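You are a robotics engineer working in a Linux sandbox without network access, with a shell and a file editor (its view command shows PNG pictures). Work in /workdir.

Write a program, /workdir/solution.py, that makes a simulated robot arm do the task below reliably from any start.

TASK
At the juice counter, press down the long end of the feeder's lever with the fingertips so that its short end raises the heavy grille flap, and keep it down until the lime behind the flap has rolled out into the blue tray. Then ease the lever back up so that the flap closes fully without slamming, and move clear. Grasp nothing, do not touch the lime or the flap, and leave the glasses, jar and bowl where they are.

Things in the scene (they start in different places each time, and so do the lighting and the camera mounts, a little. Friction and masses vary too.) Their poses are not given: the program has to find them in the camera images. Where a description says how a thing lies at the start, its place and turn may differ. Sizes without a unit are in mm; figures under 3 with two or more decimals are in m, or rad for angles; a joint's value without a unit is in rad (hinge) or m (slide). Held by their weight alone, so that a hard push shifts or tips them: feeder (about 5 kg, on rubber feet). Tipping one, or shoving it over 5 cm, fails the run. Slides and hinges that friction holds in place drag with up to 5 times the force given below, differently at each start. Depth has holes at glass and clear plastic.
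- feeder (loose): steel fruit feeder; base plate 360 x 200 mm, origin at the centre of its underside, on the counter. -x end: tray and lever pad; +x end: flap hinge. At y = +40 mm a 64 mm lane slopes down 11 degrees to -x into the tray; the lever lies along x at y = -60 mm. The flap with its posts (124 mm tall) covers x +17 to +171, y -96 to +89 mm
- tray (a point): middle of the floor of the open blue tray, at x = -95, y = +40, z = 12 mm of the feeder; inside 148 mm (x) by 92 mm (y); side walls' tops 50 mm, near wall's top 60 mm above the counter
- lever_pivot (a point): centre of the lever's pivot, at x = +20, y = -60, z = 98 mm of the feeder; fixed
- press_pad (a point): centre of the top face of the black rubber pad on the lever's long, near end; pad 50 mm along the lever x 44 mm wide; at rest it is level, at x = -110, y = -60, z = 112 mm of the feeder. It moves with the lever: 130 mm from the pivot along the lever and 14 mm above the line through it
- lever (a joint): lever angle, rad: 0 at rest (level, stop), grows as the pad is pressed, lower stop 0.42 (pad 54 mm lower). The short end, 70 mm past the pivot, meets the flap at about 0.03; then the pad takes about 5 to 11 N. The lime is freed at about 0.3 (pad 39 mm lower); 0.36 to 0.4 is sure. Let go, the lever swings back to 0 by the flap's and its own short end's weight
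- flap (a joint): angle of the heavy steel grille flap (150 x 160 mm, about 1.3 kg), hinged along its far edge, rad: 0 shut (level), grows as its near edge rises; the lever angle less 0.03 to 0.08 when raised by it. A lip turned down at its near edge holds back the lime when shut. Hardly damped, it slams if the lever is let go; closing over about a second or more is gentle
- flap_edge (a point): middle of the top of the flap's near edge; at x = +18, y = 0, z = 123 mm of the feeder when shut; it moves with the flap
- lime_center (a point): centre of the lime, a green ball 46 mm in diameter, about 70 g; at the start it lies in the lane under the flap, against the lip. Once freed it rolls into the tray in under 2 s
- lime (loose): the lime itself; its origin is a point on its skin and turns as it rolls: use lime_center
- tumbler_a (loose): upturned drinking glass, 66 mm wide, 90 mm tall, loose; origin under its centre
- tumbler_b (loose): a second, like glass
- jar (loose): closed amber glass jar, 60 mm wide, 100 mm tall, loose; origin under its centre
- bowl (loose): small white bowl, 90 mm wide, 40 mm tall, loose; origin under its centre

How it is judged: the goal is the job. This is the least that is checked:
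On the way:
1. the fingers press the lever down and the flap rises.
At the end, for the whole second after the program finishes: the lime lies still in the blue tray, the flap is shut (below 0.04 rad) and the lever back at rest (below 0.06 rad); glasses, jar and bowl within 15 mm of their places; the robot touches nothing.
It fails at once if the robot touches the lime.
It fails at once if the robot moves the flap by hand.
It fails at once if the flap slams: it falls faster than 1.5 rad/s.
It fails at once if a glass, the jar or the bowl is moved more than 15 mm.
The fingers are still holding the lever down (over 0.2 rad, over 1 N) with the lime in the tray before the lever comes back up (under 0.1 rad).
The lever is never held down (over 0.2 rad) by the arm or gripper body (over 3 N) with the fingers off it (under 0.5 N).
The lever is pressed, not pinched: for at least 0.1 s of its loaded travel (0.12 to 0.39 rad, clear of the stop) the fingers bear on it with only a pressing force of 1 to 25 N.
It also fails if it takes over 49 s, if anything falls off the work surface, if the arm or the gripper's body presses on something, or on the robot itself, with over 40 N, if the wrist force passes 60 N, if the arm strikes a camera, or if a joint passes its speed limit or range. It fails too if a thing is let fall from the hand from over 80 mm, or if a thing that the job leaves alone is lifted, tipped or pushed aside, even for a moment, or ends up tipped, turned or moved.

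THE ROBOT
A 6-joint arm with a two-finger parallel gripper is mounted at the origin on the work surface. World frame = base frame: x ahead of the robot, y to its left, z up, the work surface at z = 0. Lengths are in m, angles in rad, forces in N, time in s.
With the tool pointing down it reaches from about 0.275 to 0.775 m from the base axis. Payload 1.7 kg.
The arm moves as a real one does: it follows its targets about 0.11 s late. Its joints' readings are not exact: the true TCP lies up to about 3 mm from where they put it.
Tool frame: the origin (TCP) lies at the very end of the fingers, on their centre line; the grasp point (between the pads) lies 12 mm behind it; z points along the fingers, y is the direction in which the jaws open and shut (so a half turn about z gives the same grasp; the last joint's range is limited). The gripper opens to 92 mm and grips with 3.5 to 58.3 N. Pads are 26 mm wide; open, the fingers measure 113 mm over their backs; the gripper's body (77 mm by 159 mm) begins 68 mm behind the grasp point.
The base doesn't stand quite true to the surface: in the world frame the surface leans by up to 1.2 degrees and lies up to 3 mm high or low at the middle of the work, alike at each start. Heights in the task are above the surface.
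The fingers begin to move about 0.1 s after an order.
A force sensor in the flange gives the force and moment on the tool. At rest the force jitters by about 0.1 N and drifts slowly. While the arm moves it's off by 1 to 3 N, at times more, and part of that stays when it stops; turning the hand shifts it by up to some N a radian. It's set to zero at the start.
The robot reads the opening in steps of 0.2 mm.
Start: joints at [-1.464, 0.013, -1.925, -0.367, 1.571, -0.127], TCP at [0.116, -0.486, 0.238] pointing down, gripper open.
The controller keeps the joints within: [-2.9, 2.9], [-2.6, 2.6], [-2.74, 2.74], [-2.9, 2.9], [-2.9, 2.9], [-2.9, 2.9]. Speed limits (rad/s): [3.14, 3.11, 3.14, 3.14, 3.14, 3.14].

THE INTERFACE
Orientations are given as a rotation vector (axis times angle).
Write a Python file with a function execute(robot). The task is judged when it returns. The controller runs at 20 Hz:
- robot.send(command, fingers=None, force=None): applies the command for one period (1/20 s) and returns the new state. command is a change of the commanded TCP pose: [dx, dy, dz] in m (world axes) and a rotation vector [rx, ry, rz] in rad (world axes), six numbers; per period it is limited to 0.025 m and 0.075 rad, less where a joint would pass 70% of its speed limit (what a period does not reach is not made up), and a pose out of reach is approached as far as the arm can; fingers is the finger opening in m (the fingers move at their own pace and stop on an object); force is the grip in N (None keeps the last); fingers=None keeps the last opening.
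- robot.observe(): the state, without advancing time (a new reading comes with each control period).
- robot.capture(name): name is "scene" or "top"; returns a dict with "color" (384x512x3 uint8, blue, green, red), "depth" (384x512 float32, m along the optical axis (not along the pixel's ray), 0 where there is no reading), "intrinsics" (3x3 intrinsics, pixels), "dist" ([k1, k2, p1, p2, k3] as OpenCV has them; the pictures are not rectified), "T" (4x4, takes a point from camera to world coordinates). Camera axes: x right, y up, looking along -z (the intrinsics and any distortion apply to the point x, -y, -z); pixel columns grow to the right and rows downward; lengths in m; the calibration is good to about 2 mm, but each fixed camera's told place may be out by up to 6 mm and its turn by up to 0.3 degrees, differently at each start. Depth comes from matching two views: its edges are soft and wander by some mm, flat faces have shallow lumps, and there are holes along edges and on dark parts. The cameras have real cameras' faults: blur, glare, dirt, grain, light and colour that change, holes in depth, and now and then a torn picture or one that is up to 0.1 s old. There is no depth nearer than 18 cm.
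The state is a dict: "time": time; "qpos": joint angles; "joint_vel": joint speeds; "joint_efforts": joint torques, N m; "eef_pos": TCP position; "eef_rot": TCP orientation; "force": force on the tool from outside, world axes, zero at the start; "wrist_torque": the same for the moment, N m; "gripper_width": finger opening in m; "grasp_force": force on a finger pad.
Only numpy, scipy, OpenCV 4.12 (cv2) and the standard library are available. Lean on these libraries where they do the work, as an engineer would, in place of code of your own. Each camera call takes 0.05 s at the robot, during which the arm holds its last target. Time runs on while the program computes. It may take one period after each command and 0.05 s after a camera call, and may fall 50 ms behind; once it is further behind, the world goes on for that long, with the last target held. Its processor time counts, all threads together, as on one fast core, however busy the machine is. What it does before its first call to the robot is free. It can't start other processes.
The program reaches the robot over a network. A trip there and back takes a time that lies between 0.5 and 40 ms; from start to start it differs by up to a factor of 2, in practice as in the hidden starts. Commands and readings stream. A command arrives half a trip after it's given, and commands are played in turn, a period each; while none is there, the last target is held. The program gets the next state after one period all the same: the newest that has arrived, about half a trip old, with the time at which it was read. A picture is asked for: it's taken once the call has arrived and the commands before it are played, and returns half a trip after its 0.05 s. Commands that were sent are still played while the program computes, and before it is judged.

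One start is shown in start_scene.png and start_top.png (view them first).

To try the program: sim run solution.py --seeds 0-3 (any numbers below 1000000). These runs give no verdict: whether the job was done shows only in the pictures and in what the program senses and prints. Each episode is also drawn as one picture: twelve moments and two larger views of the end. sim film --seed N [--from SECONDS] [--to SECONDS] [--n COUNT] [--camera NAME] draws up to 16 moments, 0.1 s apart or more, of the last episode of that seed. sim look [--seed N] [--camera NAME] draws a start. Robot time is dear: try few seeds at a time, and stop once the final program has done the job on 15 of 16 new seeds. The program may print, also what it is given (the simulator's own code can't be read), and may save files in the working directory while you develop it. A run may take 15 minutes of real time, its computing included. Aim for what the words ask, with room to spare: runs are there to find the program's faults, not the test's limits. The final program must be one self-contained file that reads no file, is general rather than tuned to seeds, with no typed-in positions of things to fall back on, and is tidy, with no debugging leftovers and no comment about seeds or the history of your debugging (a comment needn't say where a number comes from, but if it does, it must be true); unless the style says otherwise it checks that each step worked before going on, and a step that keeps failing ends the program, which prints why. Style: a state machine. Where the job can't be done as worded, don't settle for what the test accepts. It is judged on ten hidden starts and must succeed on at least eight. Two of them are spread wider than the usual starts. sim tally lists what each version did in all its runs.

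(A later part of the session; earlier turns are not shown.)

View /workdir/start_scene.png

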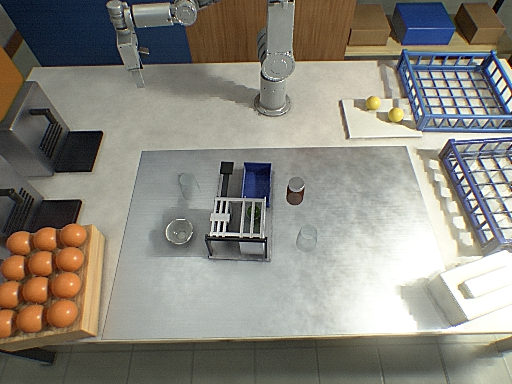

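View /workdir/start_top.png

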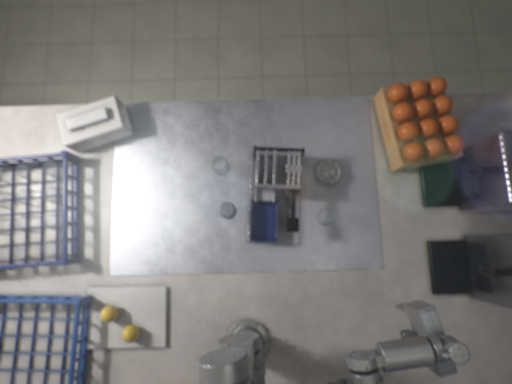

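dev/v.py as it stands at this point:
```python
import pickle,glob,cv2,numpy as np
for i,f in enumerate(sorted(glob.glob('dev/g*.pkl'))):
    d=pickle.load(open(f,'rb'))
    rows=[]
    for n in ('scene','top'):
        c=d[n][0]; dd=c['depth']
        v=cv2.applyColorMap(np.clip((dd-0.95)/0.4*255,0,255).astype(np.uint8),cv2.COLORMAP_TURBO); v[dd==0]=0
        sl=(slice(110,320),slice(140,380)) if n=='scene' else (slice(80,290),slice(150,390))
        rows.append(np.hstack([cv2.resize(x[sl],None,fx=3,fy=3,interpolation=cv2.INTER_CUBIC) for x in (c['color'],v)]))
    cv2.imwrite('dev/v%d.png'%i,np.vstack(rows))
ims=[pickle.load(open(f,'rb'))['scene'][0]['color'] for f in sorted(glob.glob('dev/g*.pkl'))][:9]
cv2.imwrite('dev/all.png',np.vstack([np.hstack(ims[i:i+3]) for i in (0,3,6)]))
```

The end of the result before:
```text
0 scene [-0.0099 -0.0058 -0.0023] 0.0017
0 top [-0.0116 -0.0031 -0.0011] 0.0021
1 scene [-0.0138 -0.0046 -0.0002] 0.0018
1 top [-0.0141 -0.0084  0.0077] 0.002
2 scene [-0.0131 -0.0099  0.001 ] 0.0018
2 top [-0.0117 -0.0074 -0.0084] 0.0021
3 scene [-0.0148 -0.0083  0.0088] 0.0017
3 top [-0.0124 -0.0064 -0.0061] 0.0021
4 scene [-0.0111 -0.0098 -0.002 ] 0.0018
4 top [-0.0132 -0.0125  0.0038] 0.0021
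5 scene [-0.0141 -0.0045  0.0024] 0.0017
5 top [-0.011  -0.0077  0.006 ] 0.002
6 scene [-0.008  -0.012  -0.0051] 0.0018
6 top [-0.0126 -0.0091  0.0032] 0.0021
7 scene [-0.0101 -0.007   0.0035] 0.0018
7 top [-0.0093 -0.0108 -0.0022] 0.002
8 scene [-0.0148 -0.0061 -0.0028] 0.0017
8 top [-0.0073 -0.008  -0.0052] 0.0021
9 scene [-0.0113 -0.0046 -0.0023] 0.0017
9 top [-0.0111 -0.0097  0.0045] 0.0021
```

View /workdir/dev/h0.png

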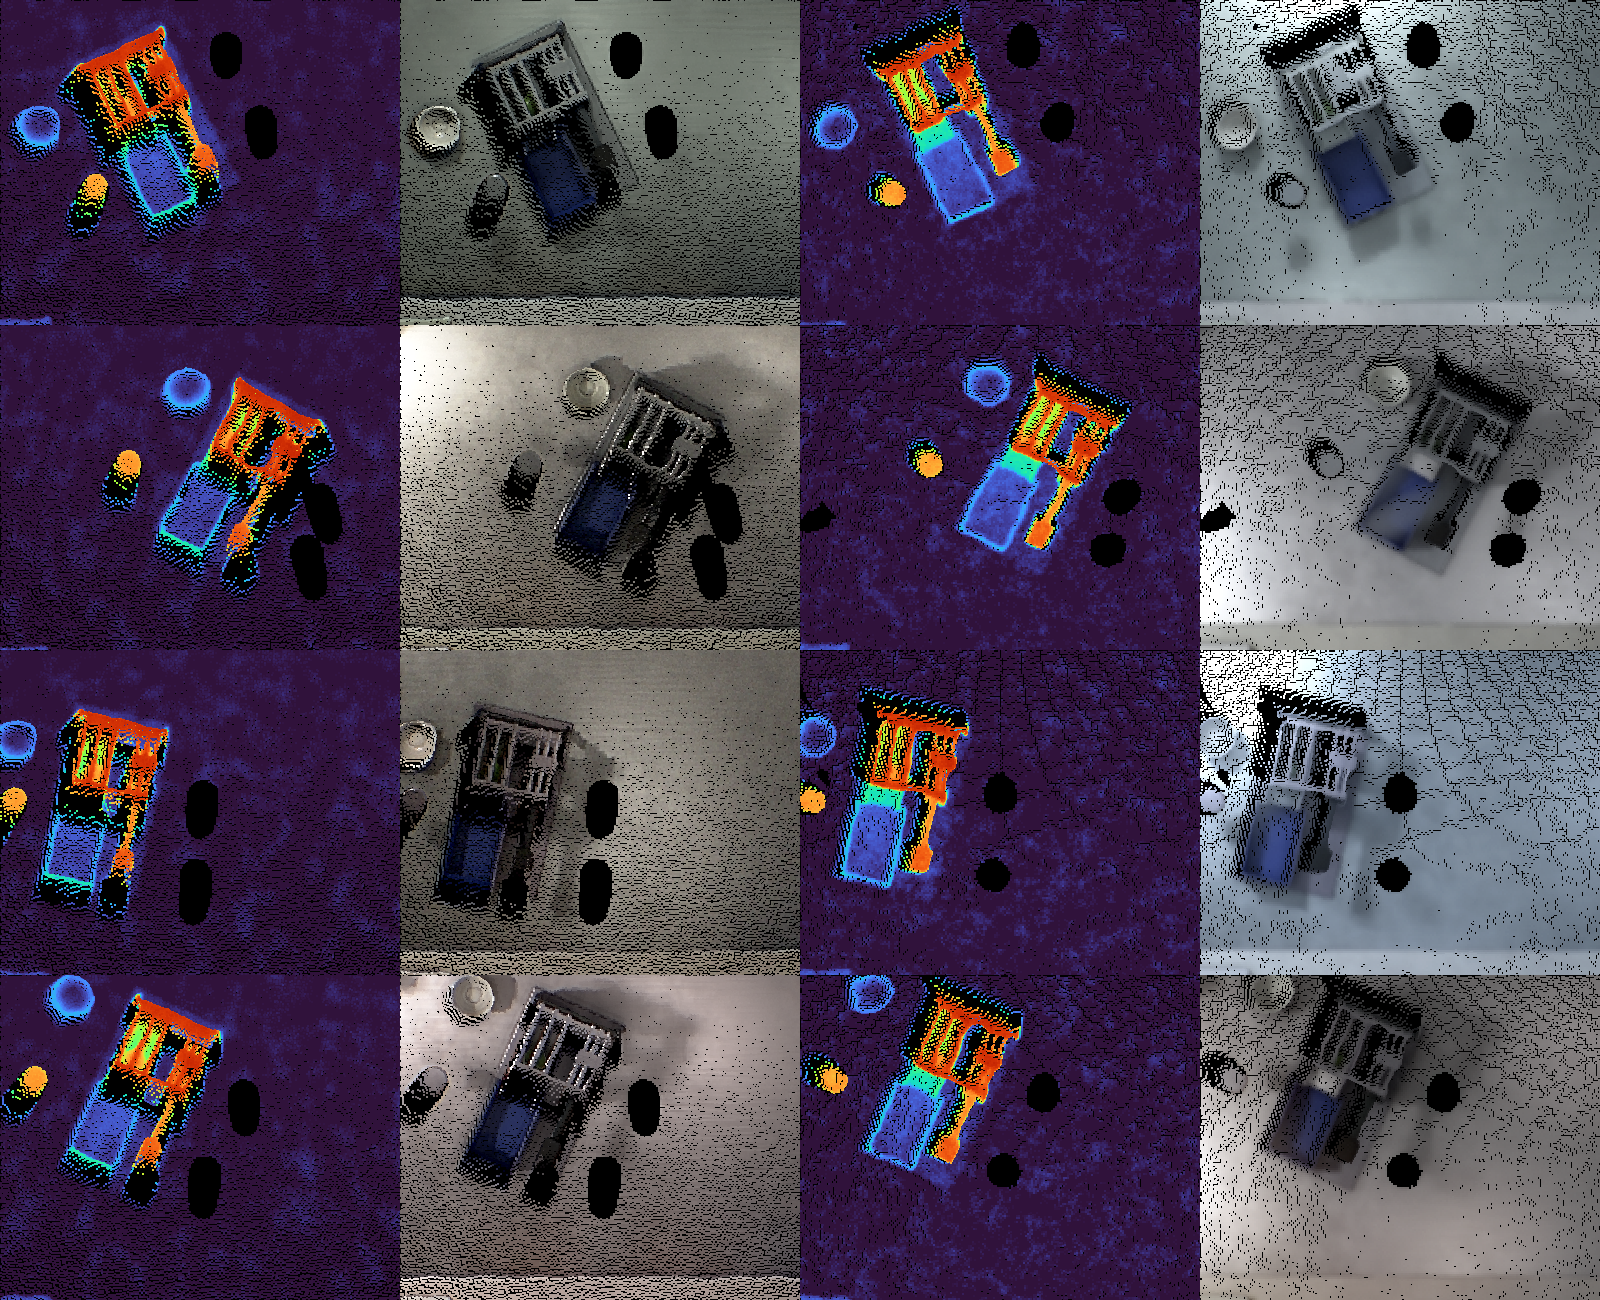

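```bash
cd /workdir; cat > solution.py <<'E'
"""Press the feeder's lever until the lime is in the tray, then ease it back up.

A state machine: locate, approach, touch, press, hold, release, retreat, verify.
The feeder's pose comes from the depth of both cameras, the pad's height from touch.
Lengths are in m, angles in rad, forces in N; heights are above the counter.
"""
from dataclasses import dataclass

import cv2
import numpy as np
from scipy import ndimage, optimize
from scipy.spatial.transform import Rotation

CAMERAS = ("scene", "top")
PERIOD = 0.05

# The feeder in its own frame. Rectangles are (x from, x to, y from, y to).
FLAP = (0.017, 0.171, -0.096, 0.089)
LEVER = (-0.085, 0.017, -0.070, -0.050)
PAD = (-0.135, -0.085, -0.082, -0.038)
TRAY = (-0.169, -0.021, -0.006, 0.086)
PIVOT = np.array([0.020, -0.060, 0.098])
PAD_ARM, PAD_RISE, PAD_HEIGHT = 0.130, 0.014, 0.112
FLAP_HEIGHT = 0.123
LIME_HEIGHT = 0.035

# The part of the counter that is searched, and the grid it is drawn on.
WORKSPACE = (0.10, 1.00, -0.60, 0.60)
CELL = 0.002


def inside(points, rect, margin=0.0):
    x, y = points[..., 0], points[..., 1]
    return ((x > rect[0] - margin) & (x < rect[1] + margin)
            & (y > rect[2] - margin) & (y < rect[3] + margin))


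def turn(yaw):
    return np.array([[np.cos(yaw), -np.sin(yaw)], [np.sin(yaw), np.cos(yaw)]])


def to_world(pose, xy):
    return xy @ turn(pose[2]).T + pose[:2]


def to_feeder(pose, xy):
    return (xy - pose[:2]) @ turn(pose[2])


def grid(rect, step):
    x = np.arange(rect[0] + step / 2, rect[1], step)
    y = np.arange(rect[2] + step / 2, rect[3], step)
    return np.stack(np.meshgrid(x, y, indexing="ij"), -1)


class Camera:
    """A fixed camera: its pixel rays and the counter's plane as it sees it."""

    def __init__(self, robot, name):
        self.robot, self.name = robot, name
        shot = robot.capture(name)
        rows, cols = shot["depth"].shape
        pixels = np.stack(np.meshgrid(np.arange(cols), np.arange(rows)), -1)
        flat = cv2.undistortPoints(pixels.reshape(-1, 1, 2).astype(np.float32),
                                   shot["intrinsics"], shot["dist"]).reshape(rows, cols, 2)
        rays = np.dstack([flat[..., 0], -flat[..., 1], -np.ones((rows, cols))])
        self.rays = rays @ shot["T"][:3, :3].T
        self.origin = shot["T"][:3, 3]
        self.plane = self.fit_counter(shot["depth"])
        normal = np.array([-self.plane[0], -self.plane[1], 1.0])
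        self.altitude = self.origin @ normal - self.plane[2]
        self.descent = -self.rays @ normal

    def fit_counter(self, depth):
        """Coefficients of z = a x + b y + c."""
        points = (self.origin + self.rays * depth[..., None])[depth > 0][::5]
        points = points[inside(points, WORKSPACE)]
        design = np.c_[points[:, :2], np.ones(len(points))]
        plane = np.zeros(3)
        for band in (0.03, 0.012, 0.008, 0.005, 0.005):
            near = np.abs(design @ plane - points[:, 2]) < band
            plane = np.linalg.lstsq(design[near], points[near, 2], rcond=None)[0]
        return plane

    def crossing(self, height):
        """World x, y at which each pixel's ray is at the given height."""
        depth = (self.altitude - height) / self.descent
        return self.origin[:2] + self.rays[..., :2] * depth[..., None]

    def view(self, frames):
        """The median of some frames, which removes grain and torn pictures."""
        shots = [self.robot.capture(self.name) for _ in range(frames)]
        depths = np.sort([shot["depth"] for shot in shots], axis=0)
        readings = (depths > 0).sum(0)
        middle = frames - 1 - readings // 2
        depth = np.take_along_axis(depths, middle[None], 0)[0]
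        height = np.where(2 * readings > frames, self.altitude - depth * self.descent, np.nan)
        colour = np.sort([shot["color"] for shot in shots], axis=0)[frames // 2]
        return View(self, colour.astype(np.float32), height,
                    self.origin[:2] + self.rays[..., :2] * depth[..., None])


@dataclass
class View:
    """Colour, height (NaN at holes) and world x, y of every pixel."""
    camera: Camera
    colour: np.ndarray
    height: np.ndarray
    xy: np.ndarray


def occupancy(view):
    """Map of the level of pad and flap: +1 where something is, -1 where rays pass through."""
    def density(xy):
        shape = grid(WORKSPACE, CELL).shape[:2]
        counts = np.histogram2d(*xy.T, bins=shape, range=(WORKSPACE[:2], WORKSPACE[2:]))[0]
        return cv2.GaussianBlur(counts.astype(np.float32), (0, 0), 1.5)

    solid = density(view.xy[(view.height > 0.090) & (view.height < 0.140)])
    clear = density(view.camera.crossing(PAD_HEIGHT)[view.height < 0.070])
    return (solid - clear) / (solid + clear + 0.05)


def template(xy):
    """What the occupancy map should show at points of the feeder, weighted towards the pad."""
    parts = (FLAP, LEVER, PAD)
    weight = -1.0 * np.any([inside(xy, part, 0.02) for part in parts], axis=0)
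    weight[inside(xy, PAD, 0.02)] = -2.0
    weight[inside(xy, FLAP)] = 1.0
    weight[inside(xy, FLAP, -0.02)] = 0.3
    weight[inside(xy, LEVER) | inside(xy, PAD)] = 2.0
    return weight


def search_feeder(occupied):
    """Coarse pose (x, y, yaw) of the feeder, over all places and turns."""
    shrink, half = 3, 0.24
    step = CELL * shrink
    small = cv2.resize(occupied, None, fx=1 / shrink, fy=1 / shrink, interpolation=cv2.INTER_AREA)
    border = round(half / step)
    small = cv2.copyMakeBorder(small, *[border] * 4, cv2.BORDER_CONSTANT, value=-1.0)
    patch = grid((-half, half, -half, half), step)
    candidates = []
    for yaw in np.radians(np.arange(-180, 180, 4)):
        wanted = template(patch @ turn(yaw)).astype(np.float32)
        _, score, _, (col, row) = cv2.minMaxLoc(cv2.matchTemplate(small, wanted, cv2.TM_CCORR))
        candidates.append((score, WORKSPACE[0] + row * step, WORKSPACE[2] + col * step, yaw))
    return np.array(max(candidates)[1:])


def refine_feeder(occupied, pose):
    """The best pose near the given one, and how well it fits (1 is perfect)."""
    points = grid((-0.16, 0.20, -0.12, 0.12), CELL).reshape(-1, 2)
    weight = template(points)
    points, weight = points[weight != 0], weight[weight != 0]

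    def misfit(trial):
        cells = (to_world(trial, points) - WORKSPACE[::2]) / CELL - 0.5
        return -ndimage.map_coordinates(occupied, cells.T, order=1) @ weight / np.abs(weight).sum()

    simplex = pose + np.vstack([np.zeros(3), np.diag([0.006, 0.006, 0.04])])
    best = optimize.minimize(misfit, pose, method="Nelder-Mead",
                             options={"initial_simplex": simplex, "xatol": 3e-4, "fatol": 1e-3})
    return best.x, -best.fun
E
cat > dev/t.py <<'E'
import sys; sys.path.insert(0,'.')
import pickle,glob,time
from solution import *
class R:
    def __init__(s,d): s.d=d; s.i=0
    def capture(s,n): s.i+=1; return s.d[n][s.i%4]
tiles=[];acc={n:[] for n in CAMERAS}
for f in sorted(glob.glob('dev/g*.pkl')):
    r=R(pickle.load(open(f,'rb'))); t=time.process_time()
    cams=[Camera(r,n) for n in CAMERAS]; vs=[c.view(3) for c in cams]; oc=[occupancy(v) for v in vs]
    p=search_feeder(np.mean(oc,0)); fits=[refine_feeder(o,p) for o in oc]
    print(f,p.round(3),[(q.round(4),round(s,2)) for q,s in fits],((to_world(fits[0][0],np.array([-.11,-.06]))-to_world(fits[1][0],np.array([-.11,-.06])))*1e3).round(1),round(time.process_time()-t,2))
    col=[]
    for c,v,o,(q,s) in zip(cams,vs,oc,fits):
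        g=grid((-.2,.2,-.12,.12),.001); w=to_world(q,g); sh=r.d[c.name][0]
        P=np.dstack([w,w@c.plane[:2]+c.plane[2]+.112]); pc=(P-c.origin)@sh['T'][:3,:3]*[1,-1,-1]
        uv=cv2.projectPoints(pc.reshape(-1,3),np.zeros(3),np.zeros(3),sh['intrinsics'],sh['dist'])[0].reshape(g.shape).astype(np.float32)
        im=cv2.remap(v.colour,uv[...,0],uv[...,1],cv2.INTER_CUBIC).clip(0,255); im=(255*(im/255)**.6).astype(np.uint8)
        acc[c.name].append(ndimage.map_coordinates(o,np.moveaxis((w-WORKSPACE[::2])/CELL-.5,-1,0),order=1))
        for R_ in (FLAP,PAD,LEVER): cv2.rectangle(im,(int(R_[2]*1e3+120),int(R_[0]*1e3+200)),(int(R_[3]*1e3+120),int(R_[1]*1e3+200)),(0,0,255),1)
        col.append(im)
    tiles.append(np.vstack(col))
m=np.vstack([cv2.cvtColor((np.mean(acc[n],0)*127+128).astype(np.uint8),cv2.COLOR_GRAY2BGR) for n in CAMERAS])
for k in (0,400):
  for R_ in (FLAP,PAD,LEVER): cv2.rectangle(m,(int(R_[2]*1e3+120),int(R_[0]*1e3+200)+k),(int(R_[3]*1e3+120),int(R_[1]*1e3+200)+k),(0,0,255),1)
tiles=tiles[:10]+[m,m]
cv2.imwrite('dev/fit.png',np.vstack([np.hstack(tiles[:6]),np.hstack(tiles[6:])]))
E
OMP_NUM_THREADS=1 python3 dev/t.py
```

View /workdir/dev/fit.png

View /workdir/pics/look_1.png

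```text
dev/g0_36263.pkl [0.604 0.09  0.419] [(array([0.6054, 0.0902, 0.4496]), np.float64(0.64)), (array([0.5998, 0.0968, 0.4475]), np.float64(0.6))] [ 5.9 -6.7] 0.33
dev/g1_36349.pkl [ 0.556 -0.078 -0.489] [(array([ 0.5529, -0.0743, -0.4908]), np.float64(0.61)), (array([ 0.5557, -0.0759, -0.4788]), np.float64(0.6))] [-2.8  3.1] 0.46
dev/g2_36685.pkl [ 0.55   0.192 -0.209] [(array([ 0.5482,  0.1907, -0.2054]), np.float64(0.58)), (array([ 0.5519,  0.1946, -0.2047]), np.float64(0.61))] [-3.7 -3.9] 0.45
dev/g3_37961.pkl [ 0.622  0.114 -0.419] [(array([ 0.6218,  0.1149, -0.4081]), np.float64(0.61)), (array([ 0.6246,  0.1153, -0.4228]), np.float64(0.6))] [-2.6 -2.3] 0.43
dev/g4_38977.pkl [ 0.55  -0.024  0.07 ] [(array([ 0.5503, -0.0196,  0.0973]), np.float64(0.59)), (array([ 0.5504, -0.0204,  0.0894]), np.float64(0.59))] [ 0.5 -0. ] 0.45
dev/g5_36046.pkl [ 0.562 -0.012 -0.419] [(array([ 0.5608, -0.0116, -0.4117]), np.float64(0.62)), (array([ 0.5676, -0.0164, -0.4081]), np.float64(0.6))] [-6.8  5.3] 0.39
dev/g6_36302.pkl [0.556 0.126 0.279] [(array([0.557 , 0.1267, 0.2863]), np.float64(0.63)), (array([0.5508, 0.1287, 0.2967]), np.float64(0.59))] [ 5.3 -1.1] 0.29
dev/g7_35825.pkl [ 0.58 -0.03 -0.14] [(array([ 0.5794, -0.0304, -0.1212]), np.float64(0.6)), (array([ 0.5789, -0.028 , -0.1249]), np.float64(0.6))] [ 0.7 -2.8] 0.3
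dev/g8_34759.pkl [ 0.562  0.15  -0.279] [(array([ 0.5613,  0.1558, -0.2728]), np.float64(0.6)), (array([ 0.5662,  0.1495, -0.2692]), np.float64(0.61))] [-5.   6.7] 0.3
dev/g9_37757.pkl [ 0.52  -0.096  0.279] [(array([ 0.5168, -0.0966,  0.285 ]), np.float64(0.61)), (array([ 0.526 , -0.0941,  0.2741]), np.float64(0.6))] [-8.2 -3.5] 0.35
```

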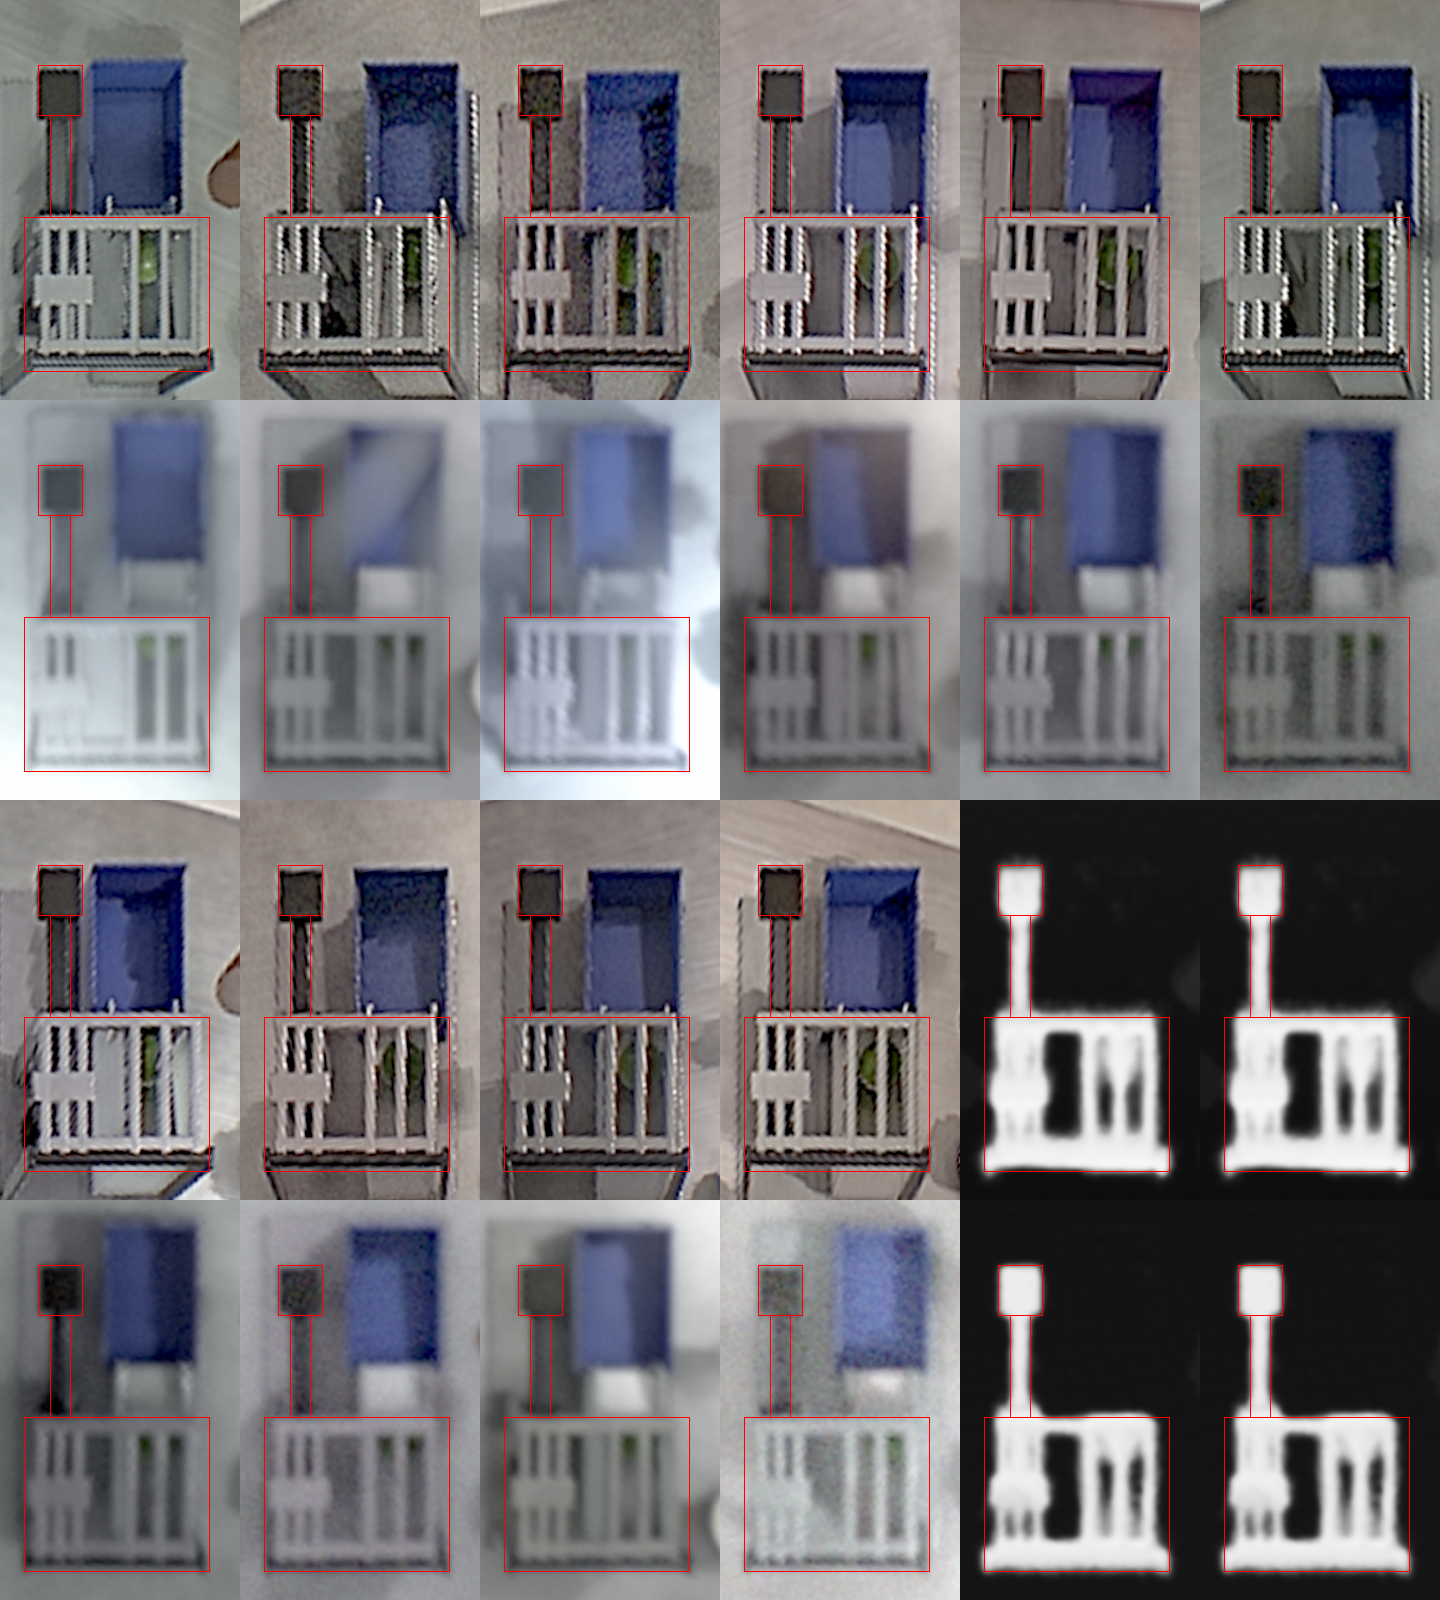

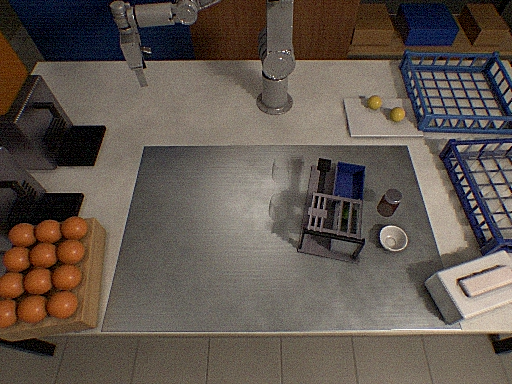

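```bash
cd /workdir; python3 - <<'E'
s=open('solution.py').read()
s=s.replace("FLAP = (0.017, 0.171, -0.096, 0.089)\n","FLAP = (0.017, 0.171, -0.080, 0.080)\nHINGE = (0.150, 0.171, -0.096, 0.089)\n")
s=s.replace("parts = (FLAP, LEVER, PAD)","parts = (FLAP, HINGE, LEVER, PAD)").replace("weight[inside(xy, FLAP)] = 1.0","weight[inside(xy, FLAP) | inside(xy, HINGE)] = 1.0")
s=s.replace("LIME_HEIGHT = 0.035\n","""FLAP_HINGE_X = 0.165
LIME_HEIGHT, LIME_RADIUS = 0.035, 0.023

# Lever angles: where it takes the flap's weight, and where it is held.
LOADED_ANGLE, HOLD_ANGLE = 0.03, 0.38
LEVER_SPEED = 0.13
TOUCH_SPEED = 0.012
TOUCH_FORCE, MAX_FORCE = 3.0, 20.0
FINGER_GAP, FINGERTIP_HALF_WIDTH = 0.002, 0.010
HOVER, TRAVEL_HEIGHT = 0.030, 0.30
""")
s+='''

def lime_in_tray(view, pose):
    """The lime's x, y in the feeder's frame if it shows in the tray, else None."""
    xy = to_feeder(pose, view.camera.crossing(LIME_HEIGHT))
    blue, green, red = cv2.split(cv2.GaussianBlur(view.colour, (0, 0), 0.8))
    limelike = (green > 1.25 * blue + 4) & (green > 1.08 * red + 2)
    labels, count = ndimage.label(limelike & inside(xy, TRAY, 0.005))
    if count == 0:
        return None
    blob = labels == 1 + np.argmax(np.bincount(labels.ravel())[1:])
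    return xy[blob].mean(0) if blob.sum() >= 20 else None


def flap_angle(view, pose):
    """The flap's angle from the heights of its near half, or NaN if too little of it shows."""
    xy = to_feeder(pose, view.xy)
    near_half = (FLAP[0] + 0.005, 0.090, FLAP[2], FLAP[3])
    seen = inside(xy, near_half) & (view.height > 0.100) & (view.height < 0.200)
    if seen.sum() < 50:
        return np.nan
    return np.percentile(np.arctan2(view.height[seen] - FLAP_HEIGHT, FLAP_HINGE_X - xy[seen, 0]), 75)


def lever_angle(view, pose):
    """The lever's angle from the height of its pad, or NaN if too little of it shows."""
    seen = inside(to_feeder(pose, view.xy), PAD, -0.008) & (view.height > 0.045)
    if seen.sum() < 15:
        return np.nan
    return (PAD_HEIGHT - np.median(view.height[seen])) / PAD_ARM


def pad_shift(angle):
    """How far the pad's centre has moved along the feeder's x and z at a lever angle."""
    cos, sin = np.cos(angle), np.sin(angle)
    return (PAD_ARM * (1 - cos) - PAD_RISE * sin, -PAD_ARM * sin - PAD_RISE * (1 - cos))


def ease(duration):
    """Fractions of a move, one per period, that start and end at rest."""
    steps = max(1, round(duration / PERIOD))
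    return (1 - np.cos(np.pi * np.arange(1, steps + 1) / steps)) / 2


class Arm:
    """Keeps account of the commanded pose, so that moves can be given as absolute poses."""

    def __init__(self, robot):
        self.robot = robot
        self.state = robot.observe()
        self.adopt_measured_pose()

    def adopt_measured_pose(self):
        self.position = np.array(self.state["eef_pos"])
        self.rotation = Rotation.from_rotvec(self.state["eef_rot"])

    def step(self, position, rotation=None):
        rotation = self.rotation if rotation is None else rotation
        change = np.r_[position - self.position, (rotation * self.rotation.inv()).as_rotvec()]
        self.state = self.robot.send(change, fingers=FINGER_GAP)
        self.position, self.rotation = np.array(position), rotation

    def rest(self, duration):
        """Holds still and returns the mean upward force over the last 0.2 s."""
        forces = []
        for _ in range(round(duration / PERIOD)):
            self.step(self.position)
            forces.append(self.state["force"][2])
        return np.mean(forces[-4:])

    def move(self, position, rotation=None, speed=0.15):
        """A move through free space that swings round the base rather than cutting past it."""
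        def cylindrical(p):
            return np.array([np.hypot(p[0], p[1]), np.arctan2(p[1], p[0]), p[2]])

        start, end, first = cylindrical(self.position), cylindrical(position), self.rotation
        twist = np.zeros(3) if rotation is None else (rotation * first.inv()).as_rotvec()
        length = np.linalg.norm((end - start) * [1, start[0], 1])
        for share in ease(max(0.4, length / speed, np.linalg.norm(twist) / 0.6)):
            radius, bearing, z = start + share * (end - start)
            self.step(np.array([radius * np.cos(bearing), radius * np.sin(bearing), z]),
                      Rotation.from_rotvec(share * twist) * first)

    def reach(self, position, rotation=None, speed=0.15):
        """Moves to a pose and tells whether the arm got there."""
        rotation = self.rotation if rotation is None else rotation
        for _ in range(2):
            self.move(position, rotation, speed)
            self.rest(0.35)
            twist = rotation * Rotation.from_rotvec(self.state["eef_rot"]).inv()
            if np.linalg.norm(self.state["eef_pos"] - position) < 0.002 and twist.magnitude() < 0.03:
                return True
            self.adopt_measured_pose()
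        return False


class Job:
    """The state machine. Each state is a method that returns the next state, or None to end."""

    MAX_FAILURES = 3
    LATEST_RETRY = 29.0

    def __init__(self, robot):
        self.robot = robot
        self.arm = Arm(robot)
        self.cameras = [Camera(robot, name) for name in CAMERAS]
        self.failures = 0
        self.fault = None          # why the present attempt is being given up
        self.poses = None          # the feeder's pose as each camera has it
        self.at_rest = None        # flap and lever angles as each camera read them untouched
        self.along = None          # the feeder's x axis in the world
        self.tool = None           # the tool's orientation for pressing
        self.pad = None            # the TCP's place with the fingertips on the level pad
        self.angle = 0.0           # the commanded lever angle
        self.unloaded = 0.0        # the force reading with the fingers free

    def run(self):
        state = self.locate
        while state is not None:
            state = state()

    def say(self, text):
        print(f"{self.robot.observe()['time']:5.1f} s  {text}")

    def retry(self, reason, state):
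        self.failures += 1
        if self.failures >= self.MAX_FAILURES or self.robot.observe()["time"] > self.LATEST_RETRY:
            self.say(f"giving up: {reason}")
            return None
        self.say(f"trying again: {reason}")
        return state

    def load(self):
        return self.arm.state["force"][2] - self.unloaded

    def look(self, frames):
        return [camera.view(frames) for camera in self.cameras]

    def find_lime(self, views):
        places = (lime_in_tray(view, pose) for view, pose in zip(views, self.poses))
        return next((place for place in places if place is not None), None)

    def read_angles(self, views):
        return np.array([(flap_angle(view, pose), lever_angle(view, pose))
                         for view, pose in zip(views, self.poses)])

    def fingertips(self, angle):
        forward, up = pad_shift(angle)
        return self.pad + forward * self.along + [0, 0, up]

    def locate(self):
        views = self.look(5)
        maps = [occupancy(view) for view in views]
        rough = search_feeder(np.mean(maps, axis=0))
        self.poses, fits = zip(*[refine_feeder(occupied, rough) for occupied in maps])
        pads = np.array([to_world(pose, PIVOT[:2] - [PAD_ARM, 0]) for pose in self.poses])
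        trusted = np.array(fits) > 0.45
        if not trusted.any():
            return self.retry("the feeder was not found", self.locate)
        if np.linalg.norm(np.ptp(pads[trusted], axis=0)) > 0.025:
            return self.retry("the cameras disagree on where the pad is", self.locate)
        if self.at_rest is None:
            self.at_rest = self.read_angles(views)

        yaw = np.array(self.poses)[trusted, 2].mean()
        pad = pads[trusted].mean(0)
        counter = np.mean([camera.plane for camera in self.cameras], axis=0) @ [*pad, 1]
        self.along = np.array([np.cos(yaw), np.sin(yaw), 0.0])
        # The tilted pad bears on the fingertips' edge nearest the pivot: keep that near its centre.
        self.pad = np.array([*pad, counter + PAD_HEIGHT]) - 0.5 * FINGERTIP_HALF_WIDTH * self.along
        heading = (yaw + np.pi / 2) % np.pi - np.pi / 2
        self.tool = Rotation.from_euler("xz", [np.pi, heading])
        self.say(f"pad at {np.round(self.pad, 3)}, feeder turned {yaw:.2f}, fit {np.round(fits, 2)}")
        return self.approach

    def approach(self):
        self.arm.move(np.r_[self.arm.position[:2], TRAVEL_HEIGHT])
        self.arm.move(np.r_[self.pad[:2], TRAVEL_HEIGHT], self.tool, speed=0.22)
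        if not self.arm.reach(self.pad + [0, 0, HOVER], self.tool):
            self.fault = "the arm did not get above the pad"
            return self.retreat
        if self.arm.state["gripper_width"] > FINGER_GAP + 0.004:
            self.fault = "the fingers did not close"
            return self.retreat
        return self.touch

    def touch(self):
        """Goes down slowly until the lever takes the flap's weight."""
        self.unloaded = self.arm.rest(0.25)
        touching = []
        while self.arm.position[2] > self.pad[2] - 0.025:
            self.arm.step(self.arm.position - [0, 0, TOUCH_SPEED * PERIOD])
            touching = touching + [self.arm.state["eef_pos"][2]] if self.load() > TOUCH_FORCE else []
            if len(touching) == 3:
                self.pad[2] = touching[0] + LOADED_ANGLE * PAD_ARM
                self.angle = (self.pad[2] - self.arm.position[2]) / PAD_ARM
                self.say(f"pad felt at z = {self.pad[2]:.4f}")
                return self.press
        self.fault = "the pad was not felt"
        return self.retreat

    def press(self):
        """Follows the pad's arc down; stops short if the lever meets its stop."""
        start = self.angle
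        for share in ease((HOLD_ANGLE - start) / LEVER_SPEED):
            self.angle = start + share * (HOLD_ANGLE - start)
            self.arm.step(self.fingertips(self.angle))
            if self.load() > MAX_FORCE:
                self.angle -= 0.03
                self.arm.step(self.fingertips(self.angle))
                break
        load = self.arm.rest(0.4) - self.unloaded
        self.say(f"lever at {self.angle:.2f} rad, bearing {load:.1f} N")
        if self.angle < 0.3 or load < 1.5:
            self.fault = "the lever is not held down"
            return self.release
        return self.hold

    def hold(self):
        """Keeps the lever down until the lime has settled in the tray."""
        for _ in range(8):
            views = self.look(3)
            print(self.find_lime(views), [lime_in_tray(v, p) for v, p in zip(views, self.poses)], self.read_angles(views) - self.at_rest)
        return self.release

    def release(self):
        """Lets the lever up along its arc, slowly, until the fingers leave the pad."""
        start, end = self.angle, -0.03
        for share in ease((start - end) / LEVER_SPEED):
            self.angle = start + share * (end - start)
            self.arm.step(self.fingertips(self.angle))
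        return self.retreat

    def retreat(self):
        self.arm.move(self.arm.position + [0, 0, 0.02], speed=0.04)
        self.arm.move(np.r_[self.arm.position[:2], TRAVEL_HEIGHT])
        aside = turn(-0.5) @ self.arm.position[:2]
        self.arm.reach(np.r_[aside, TRAVEL_HEIGHT], speed=0.22)
        return self.verify

    def verify(self):
        views = self.look(3)
        print(self.fault, [lime_in_tray(v, p) for v, p in zip(views, self.poses)], self.read_angles(views) - self.at_rest)
        return None


def execute(robot):
    Job(robot).run()
'''
open('solution.py','w').write(s)
E
cat > dev/mk.sh <<'E'
# solution.py + a recorder
cat /workdir/solution.py > /workdir/dev/rec.py
cat >> /workdir/dev/rec.py <<'F'

import pickle
class _Rec:
    def __init__(s,r): s.r=r; s.log=[]; s.caps=[]; s.cmd=np.zeros(3)
    def observe(s): return s.r.observe()
    def send(s,c,**k):
        st=s.r.send(c,**k); s.cmd=s.cmd+c[:3]; s.log.append((st,s.cmd)); return st
    def capture(s,n):
        c=s.r.capture(n); s.caps.append((n,s.r.observe()['time'],c)); return c
def execute(robot):
    r=_Rec(robot); j=Job(r); j.run()
    name='/workdir/dev/r_%05d.pk'%int(r.caps[1][2]['T'][0,3]*1e5); print(name)
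    pickle.dump(dict(log=r.log,caps=r.caps,poses=j.poses,pad=j.pad),open(name,'wb'))
F
E
sh dev/mk.sh; sim run dev/rec.py --seeds 0-1
```

```text
seed 0: stopped at 22.05 s: the program stopped with an error, or used up its computing time (22.05 s, 0.59 s of it while the program computed)
  peaks (forces smoothed over 0.04 s; joint_speed as a share of its limit): {'wrist_N': 14.04, 'joint_speed': 0.29}
  printed:
    Traceback (most recent call last):
      File "/workdir/dev/rec.py", line 435, in execute
        pickle.dump(dict(log=r.log,caps=r.caps,poses=j.poses,pad=j.pad),open(name,'wb'))
        ~~~~~~~~~~~^^^^^^^^^^^^^^^^^^^^^^^^^^^^^^^^^^^^^^^^^^^^^^^^^^^^^^^^^^^^^^^^^^^^^
    OSError: [Errno 27] File too large
      1.0 s  pad at [ 0.424 -0.074  0.117], feeder turned -0.49, fit [0.62 0.64]
      8.9 s  pad felt at z = 0.1146
     11.8 s  lever at 0.38 rad, bearing 7.9 N
    [-0.14930564  0.04310774] [array([-0.14930564,  0.04310774]), None] [[ 0.27046267 -1.14367802]
     [ 0.2802159  -1.65622382]]
    [-0.14886166  0.04249536] [array([-0.14886166,  0.04249536]), None] [[ 0.27475903 -1.14186911]
     [ 0.27501881 -1.6585469 ]]
    [-0.14866695  0.04337969] [array([-0.14866695,  0.04337969]), None] [[ 0.27624172 -1.20917957]
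     [ 0.2803391  -1.6577366 ]]
    [-0.14822028  0.04256493] [array([-0.14822028,  0.04256493]), None] [[ 0.27863959 -1.10982062]
     [ 0.28007232 -1.65509582]]
    [-0.14838199  0.04253973] [array([-0.14838199,  0.04253973]), None] [[ 0.27339486 -1.13356341]
     [ 0.27404776 -1.65241615]]
    [-0.14858639  0.04251132] [array([-0.14858639,  0.04251132]), None] [[ 0.27193506 -1.15381346]
     [ 0.27808278 -1.65740488]]
    [-0.14849563  0.04183656] [array([-0.14849563,  0.04183656]), None] [[ 0.2726488  -1.12925893]
     [ 0.28461233 -1.66107744]]
    [-0.14820587  0.04343424] [array([-0.14820587,  0.04343424]), None] [[ 0.27707304 -1.15311117]
     [ 0.2778113  -1.66066064]]
    None [array([-0.14781507,  0.04360511]), None] [[ 0.00410093 -0.00341492]
     [-0.00093873  0.00500649]]
    /workdir/dev/r_36349.pk
seed 1: stopped at 22.45 s: the program stopped with an error, or used up its computing time (22.45 s, 0.73 s of it while the program computed)
  peaks (forces smoothed over 0.04 s; joint_speed as a share of its limit): {'wrist_N': 16.65, 'joint_speed': 0.25}
  printed:
    Traceback (most recent call last):
      File "/workdir/dev/rec.py", line 435, in execute
        pickle.dump(dict(log=r.log,caps=r.caps,poses=j.poses,pad=j.pad),open(name,'wb'))
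        ~~~~~~~~~~~^^^^^^^^^^^^^^^^^^^^^^^^^^^^^^^^^^^^^^^^^^^^^^^^^^^^^^^^^^^^^^^^^^^^^
    OSError: [Errno 27] File too large
      1.1 s  pad at [ 0.524 -0.011  0.11 ], feeder turned 0.44, fit [0.67 0.63]
      9.0 s  pad felt at z = 0.1128
     11.9 s  lever at 0.38 rad, bearing 8.6 N
    [-0.14190307  0.03860602] [array([-0.14190307,  0.03860602]), array([-0.14429104,  0.04113211])] [[ 0.28027929 -1.16702034]
     [ 0.30125117 -1.66567481]]
    [-0.14172367  0.0386605 ] [array([-0.14172367,  0.0386605 ]), array([-0.14429104,  0.04113211])] [[ 0.27426581 -1.17496358]
     [ 0.30696463 -1.6670493 ]]
    [-0.14172367  0.0386605 ] [array([-0.14172367,  0.0386605 ]), array([-0.14416729,  0.04135277])] [[ 0.27772488 -1.11169122]
     [ 0.2997736  -1.66192982]]
    [-0.14190307  0.03860602] [array([-0.14190307,  0.03860602]), array([-0.14429104,  0.04113211])] [[ 0.28272674 -1.12927196]
     [ 0.29761986 -1.66342111]]
    [-0.14172367  0.0386605 ] [array([-0.14172367,  0.0386605 ]), array([-0.14416729,  0.04135277])] [[ 0.28020177 -1.13318001]
     [ 0.30093783 -1.66465753]]
    [-0.14190307  0.03860602] [array([-0.14190307,  0.03860602]), array([-0.14416729,  0.04135277])] [[ 0.27796784 -1.11733165]
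     [ 0.30679413 -1.66660608]]
    [-0.14172367  0.0386605 ] [array([-0.14172367,  0.0386605 ]), array([-0.14429104,  0.04113211])] [[ 0.27867849 -1.12300713]
     [ 0.30548497 -1.66731285]]
    [-0.14190307  0.03860602] [array([-0.14190307,  0.03860602]), array([-0.14429104,  0.04113211])] [[ 0.27872876 -1.22926925]
     [ 0.30899222 -1.66266529]]
    None [array([-0.14322551,  0.03820704]), array([-0.1442883 ,  0.03846623])] [[-0.00049083  0.00350076]
     [ 0.0036731   0.00016872]]
    /workdir/dev/r_36263.pk
seed 0 drawn, picture: /workdir/pics/film_12_0.png
seed 1 drawn, picture: /workdir/pics/film_12_1.png
2 run
```

View /workdir/pics/film_12_0.png

```bash
cd /workdir; ls -la dev/*.pk; rm dev/*.pk; python3 - <<'E'
s=open('dev/mk.sh').read()
s=s.replace("caps=r.caps,","caps=r.caps[2:3]+r.caps[7:8]+r.caps[12:24]+r.caps[-6:],")
open('dev/mk.sh','w').write(s)
E
sh dev/mk.sh; sim run dev/rec.py --seeds 2-3 | grep -v '^ *\['; cat > dev/f.py <<'E'
import pickle,sys,numpy as np
d=pickle.load(open(sys.argv[1],'rb')); L=d['log']; p0=L[0][0]['eef_pos']-L[0][1]
for s,c in L[::2]:
    if s['eef_pos'][2]<.145: print('%.2f z=%.1f cmd=%.1f'%(s['time'],s['eef_pos'][2]*1e3,(p0+c)[2]*1e3),s['force'].round(1),round(s['gripper_width'],4),round(s['grasp_force'],1))
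E
python3 dev/f.py $(ls dev/*.pk|head -1)
```

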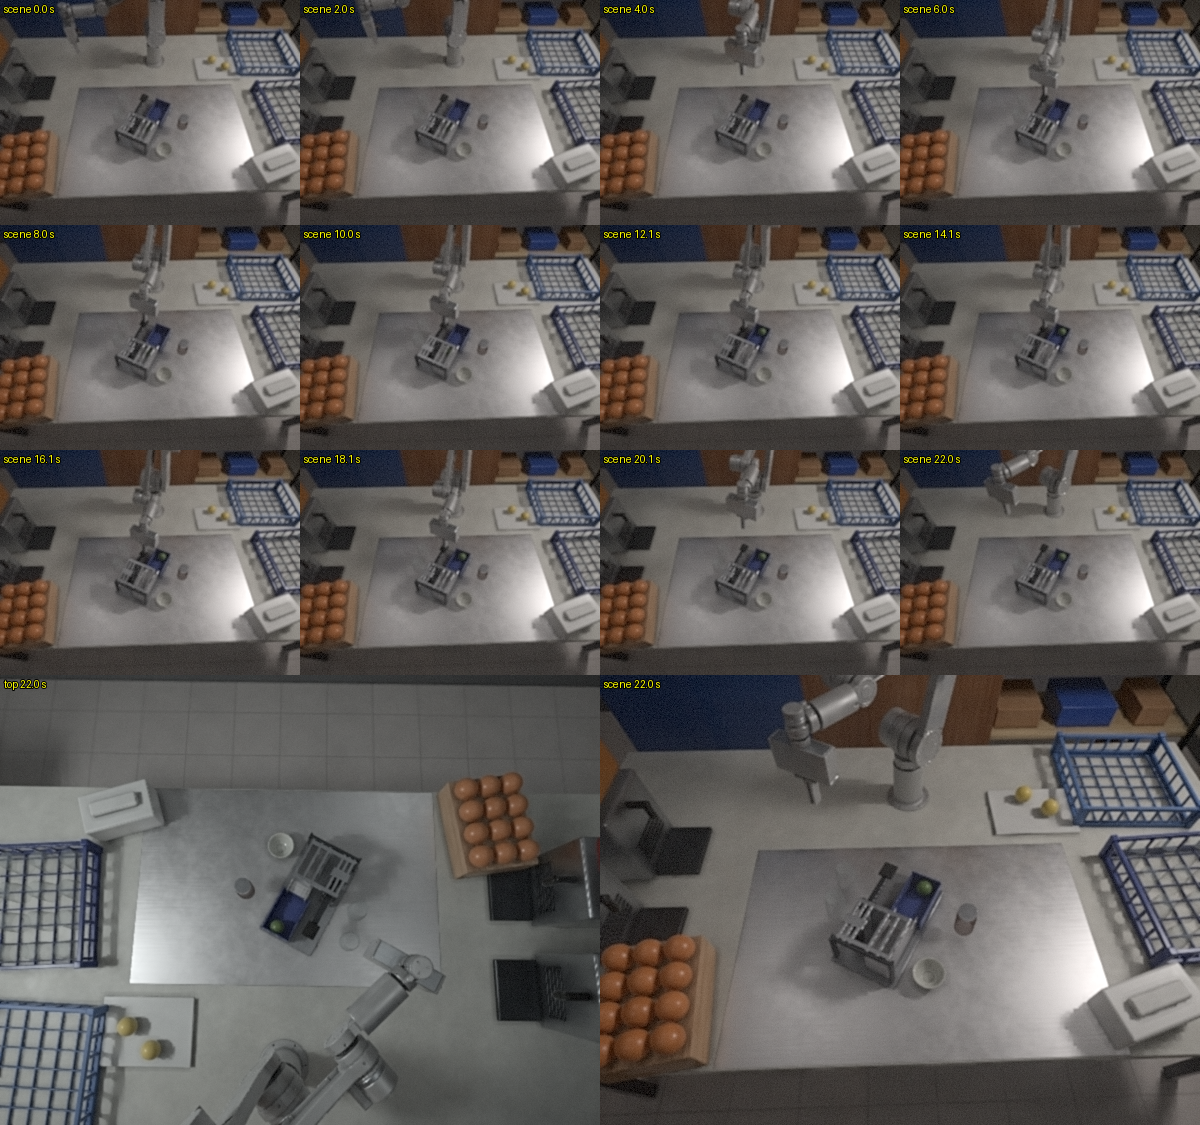

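```text
-rw-r--r-- 1 agent agent 67108864 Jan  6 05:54 dev/r_36263.pk
-rw-r--r-- 1 agent agent 67108864 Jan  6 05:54 dev/r_36349.pk
seed 2: ran (24.56 s, 0.85 s of it while the program computed)
  peaks (forces smoothed over 0.04 s; joint_speed as a share of its limit): {'wrist_N': 13.19, 'joint_speed': 0.29}
  printed:
      1.1 s  pad at [ 0.434 -0.023  0.117], feeder turned -0.42, fit [0.65 0.66]
      9.4 s  pad felt at z = 0.1140
     12.3 s  lever at 0.38 rad, bearing 7.5 N
    None [array([-0.14625335,  0.04116497]), array([-0.14740392,  0.04592614])] [[ 0.00382381 -0.00331856]
    /workdir/dev/r_36046.pk
seed 3: ran (23.15 s, 0.53 s of it while the program computed)
  peaks (forces smoothed over 0.04 s; joint_speed as a share of its limit): {'wrist_N': 15.06, 'joint_speed': 0.27}
  printed:
      1.1 s  pad at [ 0.44  -0.09   0.114], feeder turned 0.08, fit [0.64 0.62]
      8.8 s  pad felt at z = 0.1144
     11.7 s  lever at 0.38 rad, bearing 8.0 N
    None [array([-0.14376589,  0.03914289]), array([-0.14770262,  0.04065767])] [[ 0.00321443  0.00402749]
    /workdir/dev/r_38977.pk
seed 2 drawn, picture: /workdir/pics/film_14_2.png
seed 3 drawn, picture: /workdir/pics/film_14_3.png
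2 run
6.59 z=143.7 cmd=138.7 [-0.1  1.8  0.2] 0.002 0.0
6.69 z=142.1 cmd=137.5 [-0.   1.8 -0. ] 0.002 0.0
6.79 z=140.8 cmd=136.3 [0.5 2.1 0.1] 0.002 0.0
6.89 z=139.6 cmd=135.1 [0.6 1.9 0.8] 0.002 0.0
6.99 z=138.3 cmd=133.9 [-0.   1.6  0.7] 0.002 0.0
7.09 z=137.1 cmd=132.7 [-0.   1.8  0.3] 0.002 0.0
7.19 z=135.9 cmd=131.5 [0.3 1.8 0.5] 0.002 0.0
7.29 z=134.7 cmd=130.3 [-0.4  1.7  0.7] 0.002 0.0
7.39 z=133.5 cmd=129.1 [-0.4  2.1  0.4] 0.002 0.0
7.49 z=132.3 cmd=127.9 [-0.   2.   0.5] 0.002 0.0
7.59 z=131.1 cmd=126.7 [-0.1  1.9  0.8] 0.002 0.0
7.69 z=129.8 cmd=125.5 [-0.3  1.7  0.4] 0.002 0.0
7.79 z=128.6 cmd=124.3 [-0.2  2.1  0.3] 0.002 0.0
7.89 z=127.5 cmd=123.1 [-0.1  1.4  0.1] 0.002 0.0
7.99 z=126.2 cmd=121.9 [-0.3  1.9  0.4] 0.002 0.0
8.09 z=125.0 cmd=120.7 [-0.1  2.1  1. ] 0.002 0.0
8.19 z=123.8 cmd=119.5 [0.5 1.9 0.2] 0.002 0.0
8.29 z=122.6 cmd=118.3 [-0.1  2.1  0.3] 0.002 0.0
8.39 z=121.4 cmd=117.1 [0.3 1.8 0.1] 0.002 0.0
8.49 z=120.3 cmd=115.9 [0.5 1.5 0.2] 0.002 0.0
8.59 z=119.0 cmd=114.7 [ 0.3  1.6 -0.2] 0.002 0.0
8.69 z=117.8 cmd=113.5 [-0.1  1.5  0.2] 0.002 0.0
8.79 z=116.6 cmd=112.3 [0.2 1.6 0.6] 0.002 0.0
8.89 z=115.4 cmd=111.1 [0.1 1.9 0.5] 0.002 0.0
8.99 z=114.3 cmd=109.9 [-1.3  2.1  2.3] 0.002 0.8
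9.09 z=113.0 cmd=108.7 [-2.2  2.1  2.3] 0.002 1.0
9.19 z=111.8 cmd=107.5 [-1.9  2.4  2.2] 0.002 1.0
9.29 z=110.6 cmd=106.3 [-1.9  2.2  2. ] 0.002 1.0
9.39 z=109.6 cmd=105.1 [-9.   3.8  9.9] 0.002 4.8
9.49 z=108.5 cmd=104.4 [-9.2  3.8  9.7] 0.002 4.8
9.59 z=107.7 cmd=104.1 [-7.1  3.2  9.4] 0.002 4.7
9.69 z=107.6 cmd=103.4 [-7.5  3.5  9.7] 0.002 4.8
9.79 z=107.2 cmd=102.5 [-7.7  3.5 10. ] 0.002 4.8
9.89 z=106.2 cmd=101.2 [-7.7  3.7  9.3] 0.002 4.8
9.99 z=105.0 cmd=99.6 [-7.7  3.8  9.7] 0.002 4.8
10.09 z=103.5 cmd=97.8 [-7.3  3.3  9.6] 0.002 4.8
10.19 z=101.7 cmd=95.7 [-7.8  3.1  9.2] 0.002 4.8
10.29 z=99.7 cmd=93.5 [-7.4  3.   8.8] 0.002 4.8
10.39 z=97.5 cmd=91.0 [-7.6  3.4  9.2] 0.002 4.8
10.49 z=95.1 cmd=88.5 [-7.8  2.7  8.6] 0.002 4.7
10.59 z=92.5 cmd=85.9 [-7.4  2.5  8.9] 0.002 4.7
10.69 z=89.9 cmd=83.3 [-6.6  2.9  8.9] 0.002 4.6
10.79 z=87.2 cmd=80.6 [-7.2  1.7  8.4] 0.002 4.5
10.89 z=84.5 cmd=78.0 [-7.1  1.3  8.6] 0.002 4.5
10.99 z=81.9 cmd=75.5 [-6.5  0.7  7.9] 0.002 4.4
11.09 z=79.3 cmd=73.1 [-7.2  0.6  7.9] 0.002 4.3
11.19 z=76.9 cmd=70.9 [-7.  -0.2  8. ] 0.002 4.2
11.29 z=74.6 cmd=68.9 [-6.7 -0.4  7.9] 0.002 4.1
11.39 z=72.5 cmd=67.1 [-6.2 -1.7  7.6] 0.002 4.1
11.49 z=70.6 cmd=65.6 [-5.1 -2.2  7.3] 0.002 3.9
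11.59 z=69.0 cmd=64.4 [-3.6 -2.5  7.4] 0.002 3.7
11.69 z=67.7 cmd=63.4 [-2.8 -3.4  7.8] 0.002 3.6
11.79 z=66.7 cmd=62.8 [-1.8 -3.4  8.4] 0.002 3.5
11.89 z=65.9 cmd=62.4 [-2.  -3.5  7.9] 0.002 3.5
11.99 z=65.5 cmd=62.4 [-2.1 -3.6  8.2] 0.002 3.5
12.09 z=65.4 cmd=62.4 [-1.9 -3.6  8.2] 0.002 3.5
12.19 z=65.4 cmd=62.4 [-2.3 -3.3  8. ] 0.002 3.5
12.29 z=65.4 cmd=62.4 [-2.1 -3.5  7.6] 0.002 3.5
16.67 z=65.4 cmd=62.4 [-2.  -3.6  7.8] 0.002 3.5
16.77 z=65.4 cmd=62.7 [-1.8 -3.4  8. ] 0.002 3.5
16.87 z=65.4 cmd=63.2 [-2.1 -3.8  8.1] 0.002 3.5
16.97 z=65.4 cmd=64.0 [-2.  -3.7  7.9] 0.002 3.5
17.07 z=65.4 cmd=65.0 [-0.1 -2.7  6.9] 0.002 2.8
17.17 z=65.9 cmd=66.2 [ 0.6 -0.5  4.4] 0.002 1.5
17.27 z=67.2 cmd=67.7 [ 0.6 -0.4  3.7] 0.002 1.6
17.37 z=69.1 cmd=69.3 [-1.7  0.5  3.5] 0.002 1.8
17.47 z=71.1 cmd=71.2 [-3.8  0.   2.3] 0.002 2.0
17.57 z=73.2 cmd=73.3 [-4.5  0.9  2.7] 0.002 2.1
17.67 z=75.3 cmd=75.5 [-5.1  1.1  2.7] 0.002 2.2
17.77 z=77.5 cmd=77.8 [-4.9  1.6  2.5] 0.002 2.3
17.87 z=79.9 cmd=80.3 [-4.1  2.5  3.6] 0.002 2.4
17.97 z=82.3 cmd=82.8 [-3.   2.6  3.6] 0.002 2.4
18.07 z=84.9 cmd=85.5 [-0.6  2.9  4.6] 0.002 2.4
18.17 z=87.6 cmd=88.1 [-0.4  3.7  4.5] 0.002 2.5
18.27 z=90.2 cmd=90.8 [-1.4  5.   4.6] 0.002 2.6
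18.37 z=92.8 cmd=93.4 [-1.4  5.6  5.1] 0.002 2.7
18.47 z=95.5 cmd=96.0 [-1.6  6.6  5.4] 0.002 2.8
18.57 z=98.2 cmd=98.6 [-1.7  7.   4.5] 0.002 2.9
18.67 z=100.8 cmd=101.0 [-1.4  6.6  5.1] 0.002 2.9
18.77 z=103.3 cmd=103.3 [-1.4  7.2  5.3] 0.002 3.0
18.87 z=105.7 cmd=105.5 [-1.5  7.3  5.4] 0.002 3.0
18.97 z=107.9 cmd=107.5 [-1.9  7.9  5.3] 0.002 3.1
19.07 z=110.0 cmd=109.3 [-2.4  7.1  5.7] 0.002 3.1
19.17 z=111.4 cmd=110.9 [0.3 2.1 0.4] 0.002 0.3
19.27 z=112.9 cmd=112.3 [0.1 1.9 0.3] 0.002 0.3
19.37 z=114.4 cmd=113.4 [ 0.1  2.1 -0.2] 0.002 0.1
19.47 z=115.7 cmd=114.3 [ 0.4  2.1 -0.2] 0.002 0.0
19.57 z=116.8 cmd=115.0 [-0.1  2.  -0.7] 0.002 0.0
19.67 z=117.6 cmd=115.4 [-0.1  1.7 -0.2] 0.002 0.0
19.77 z=118.1 cmd=115.5 [ 0.2  2.  -0.2] 0.002 0.0
19.87 z=118.3 cmd=117.4 [-0.2  2.2 -0.5] 0.002 0.0
19.97 z=119.1 cmd=122.4 [-0.1  2.  -1.3] 0.002 0.0
20.07 z=123.1 cmd=128.6 [ 0.1  1.8 -0.3] 0.002 0.0
20.17 z=130.0 cmd=133.6 [-0.   1.6 -0.3] 0.002 0.0
20.27 z=136.4 cmd=135.5 [ 0.1  2.4 -0.5] 0.002 0.0
20.37 z=139.4 cmd=138.8 [-0.3  1.8 -0.3] 0.002 0.0
20.47 z=140.2 cmd=148.4 [ 0.1  2.2 -0.8] 0.002 0.0
```

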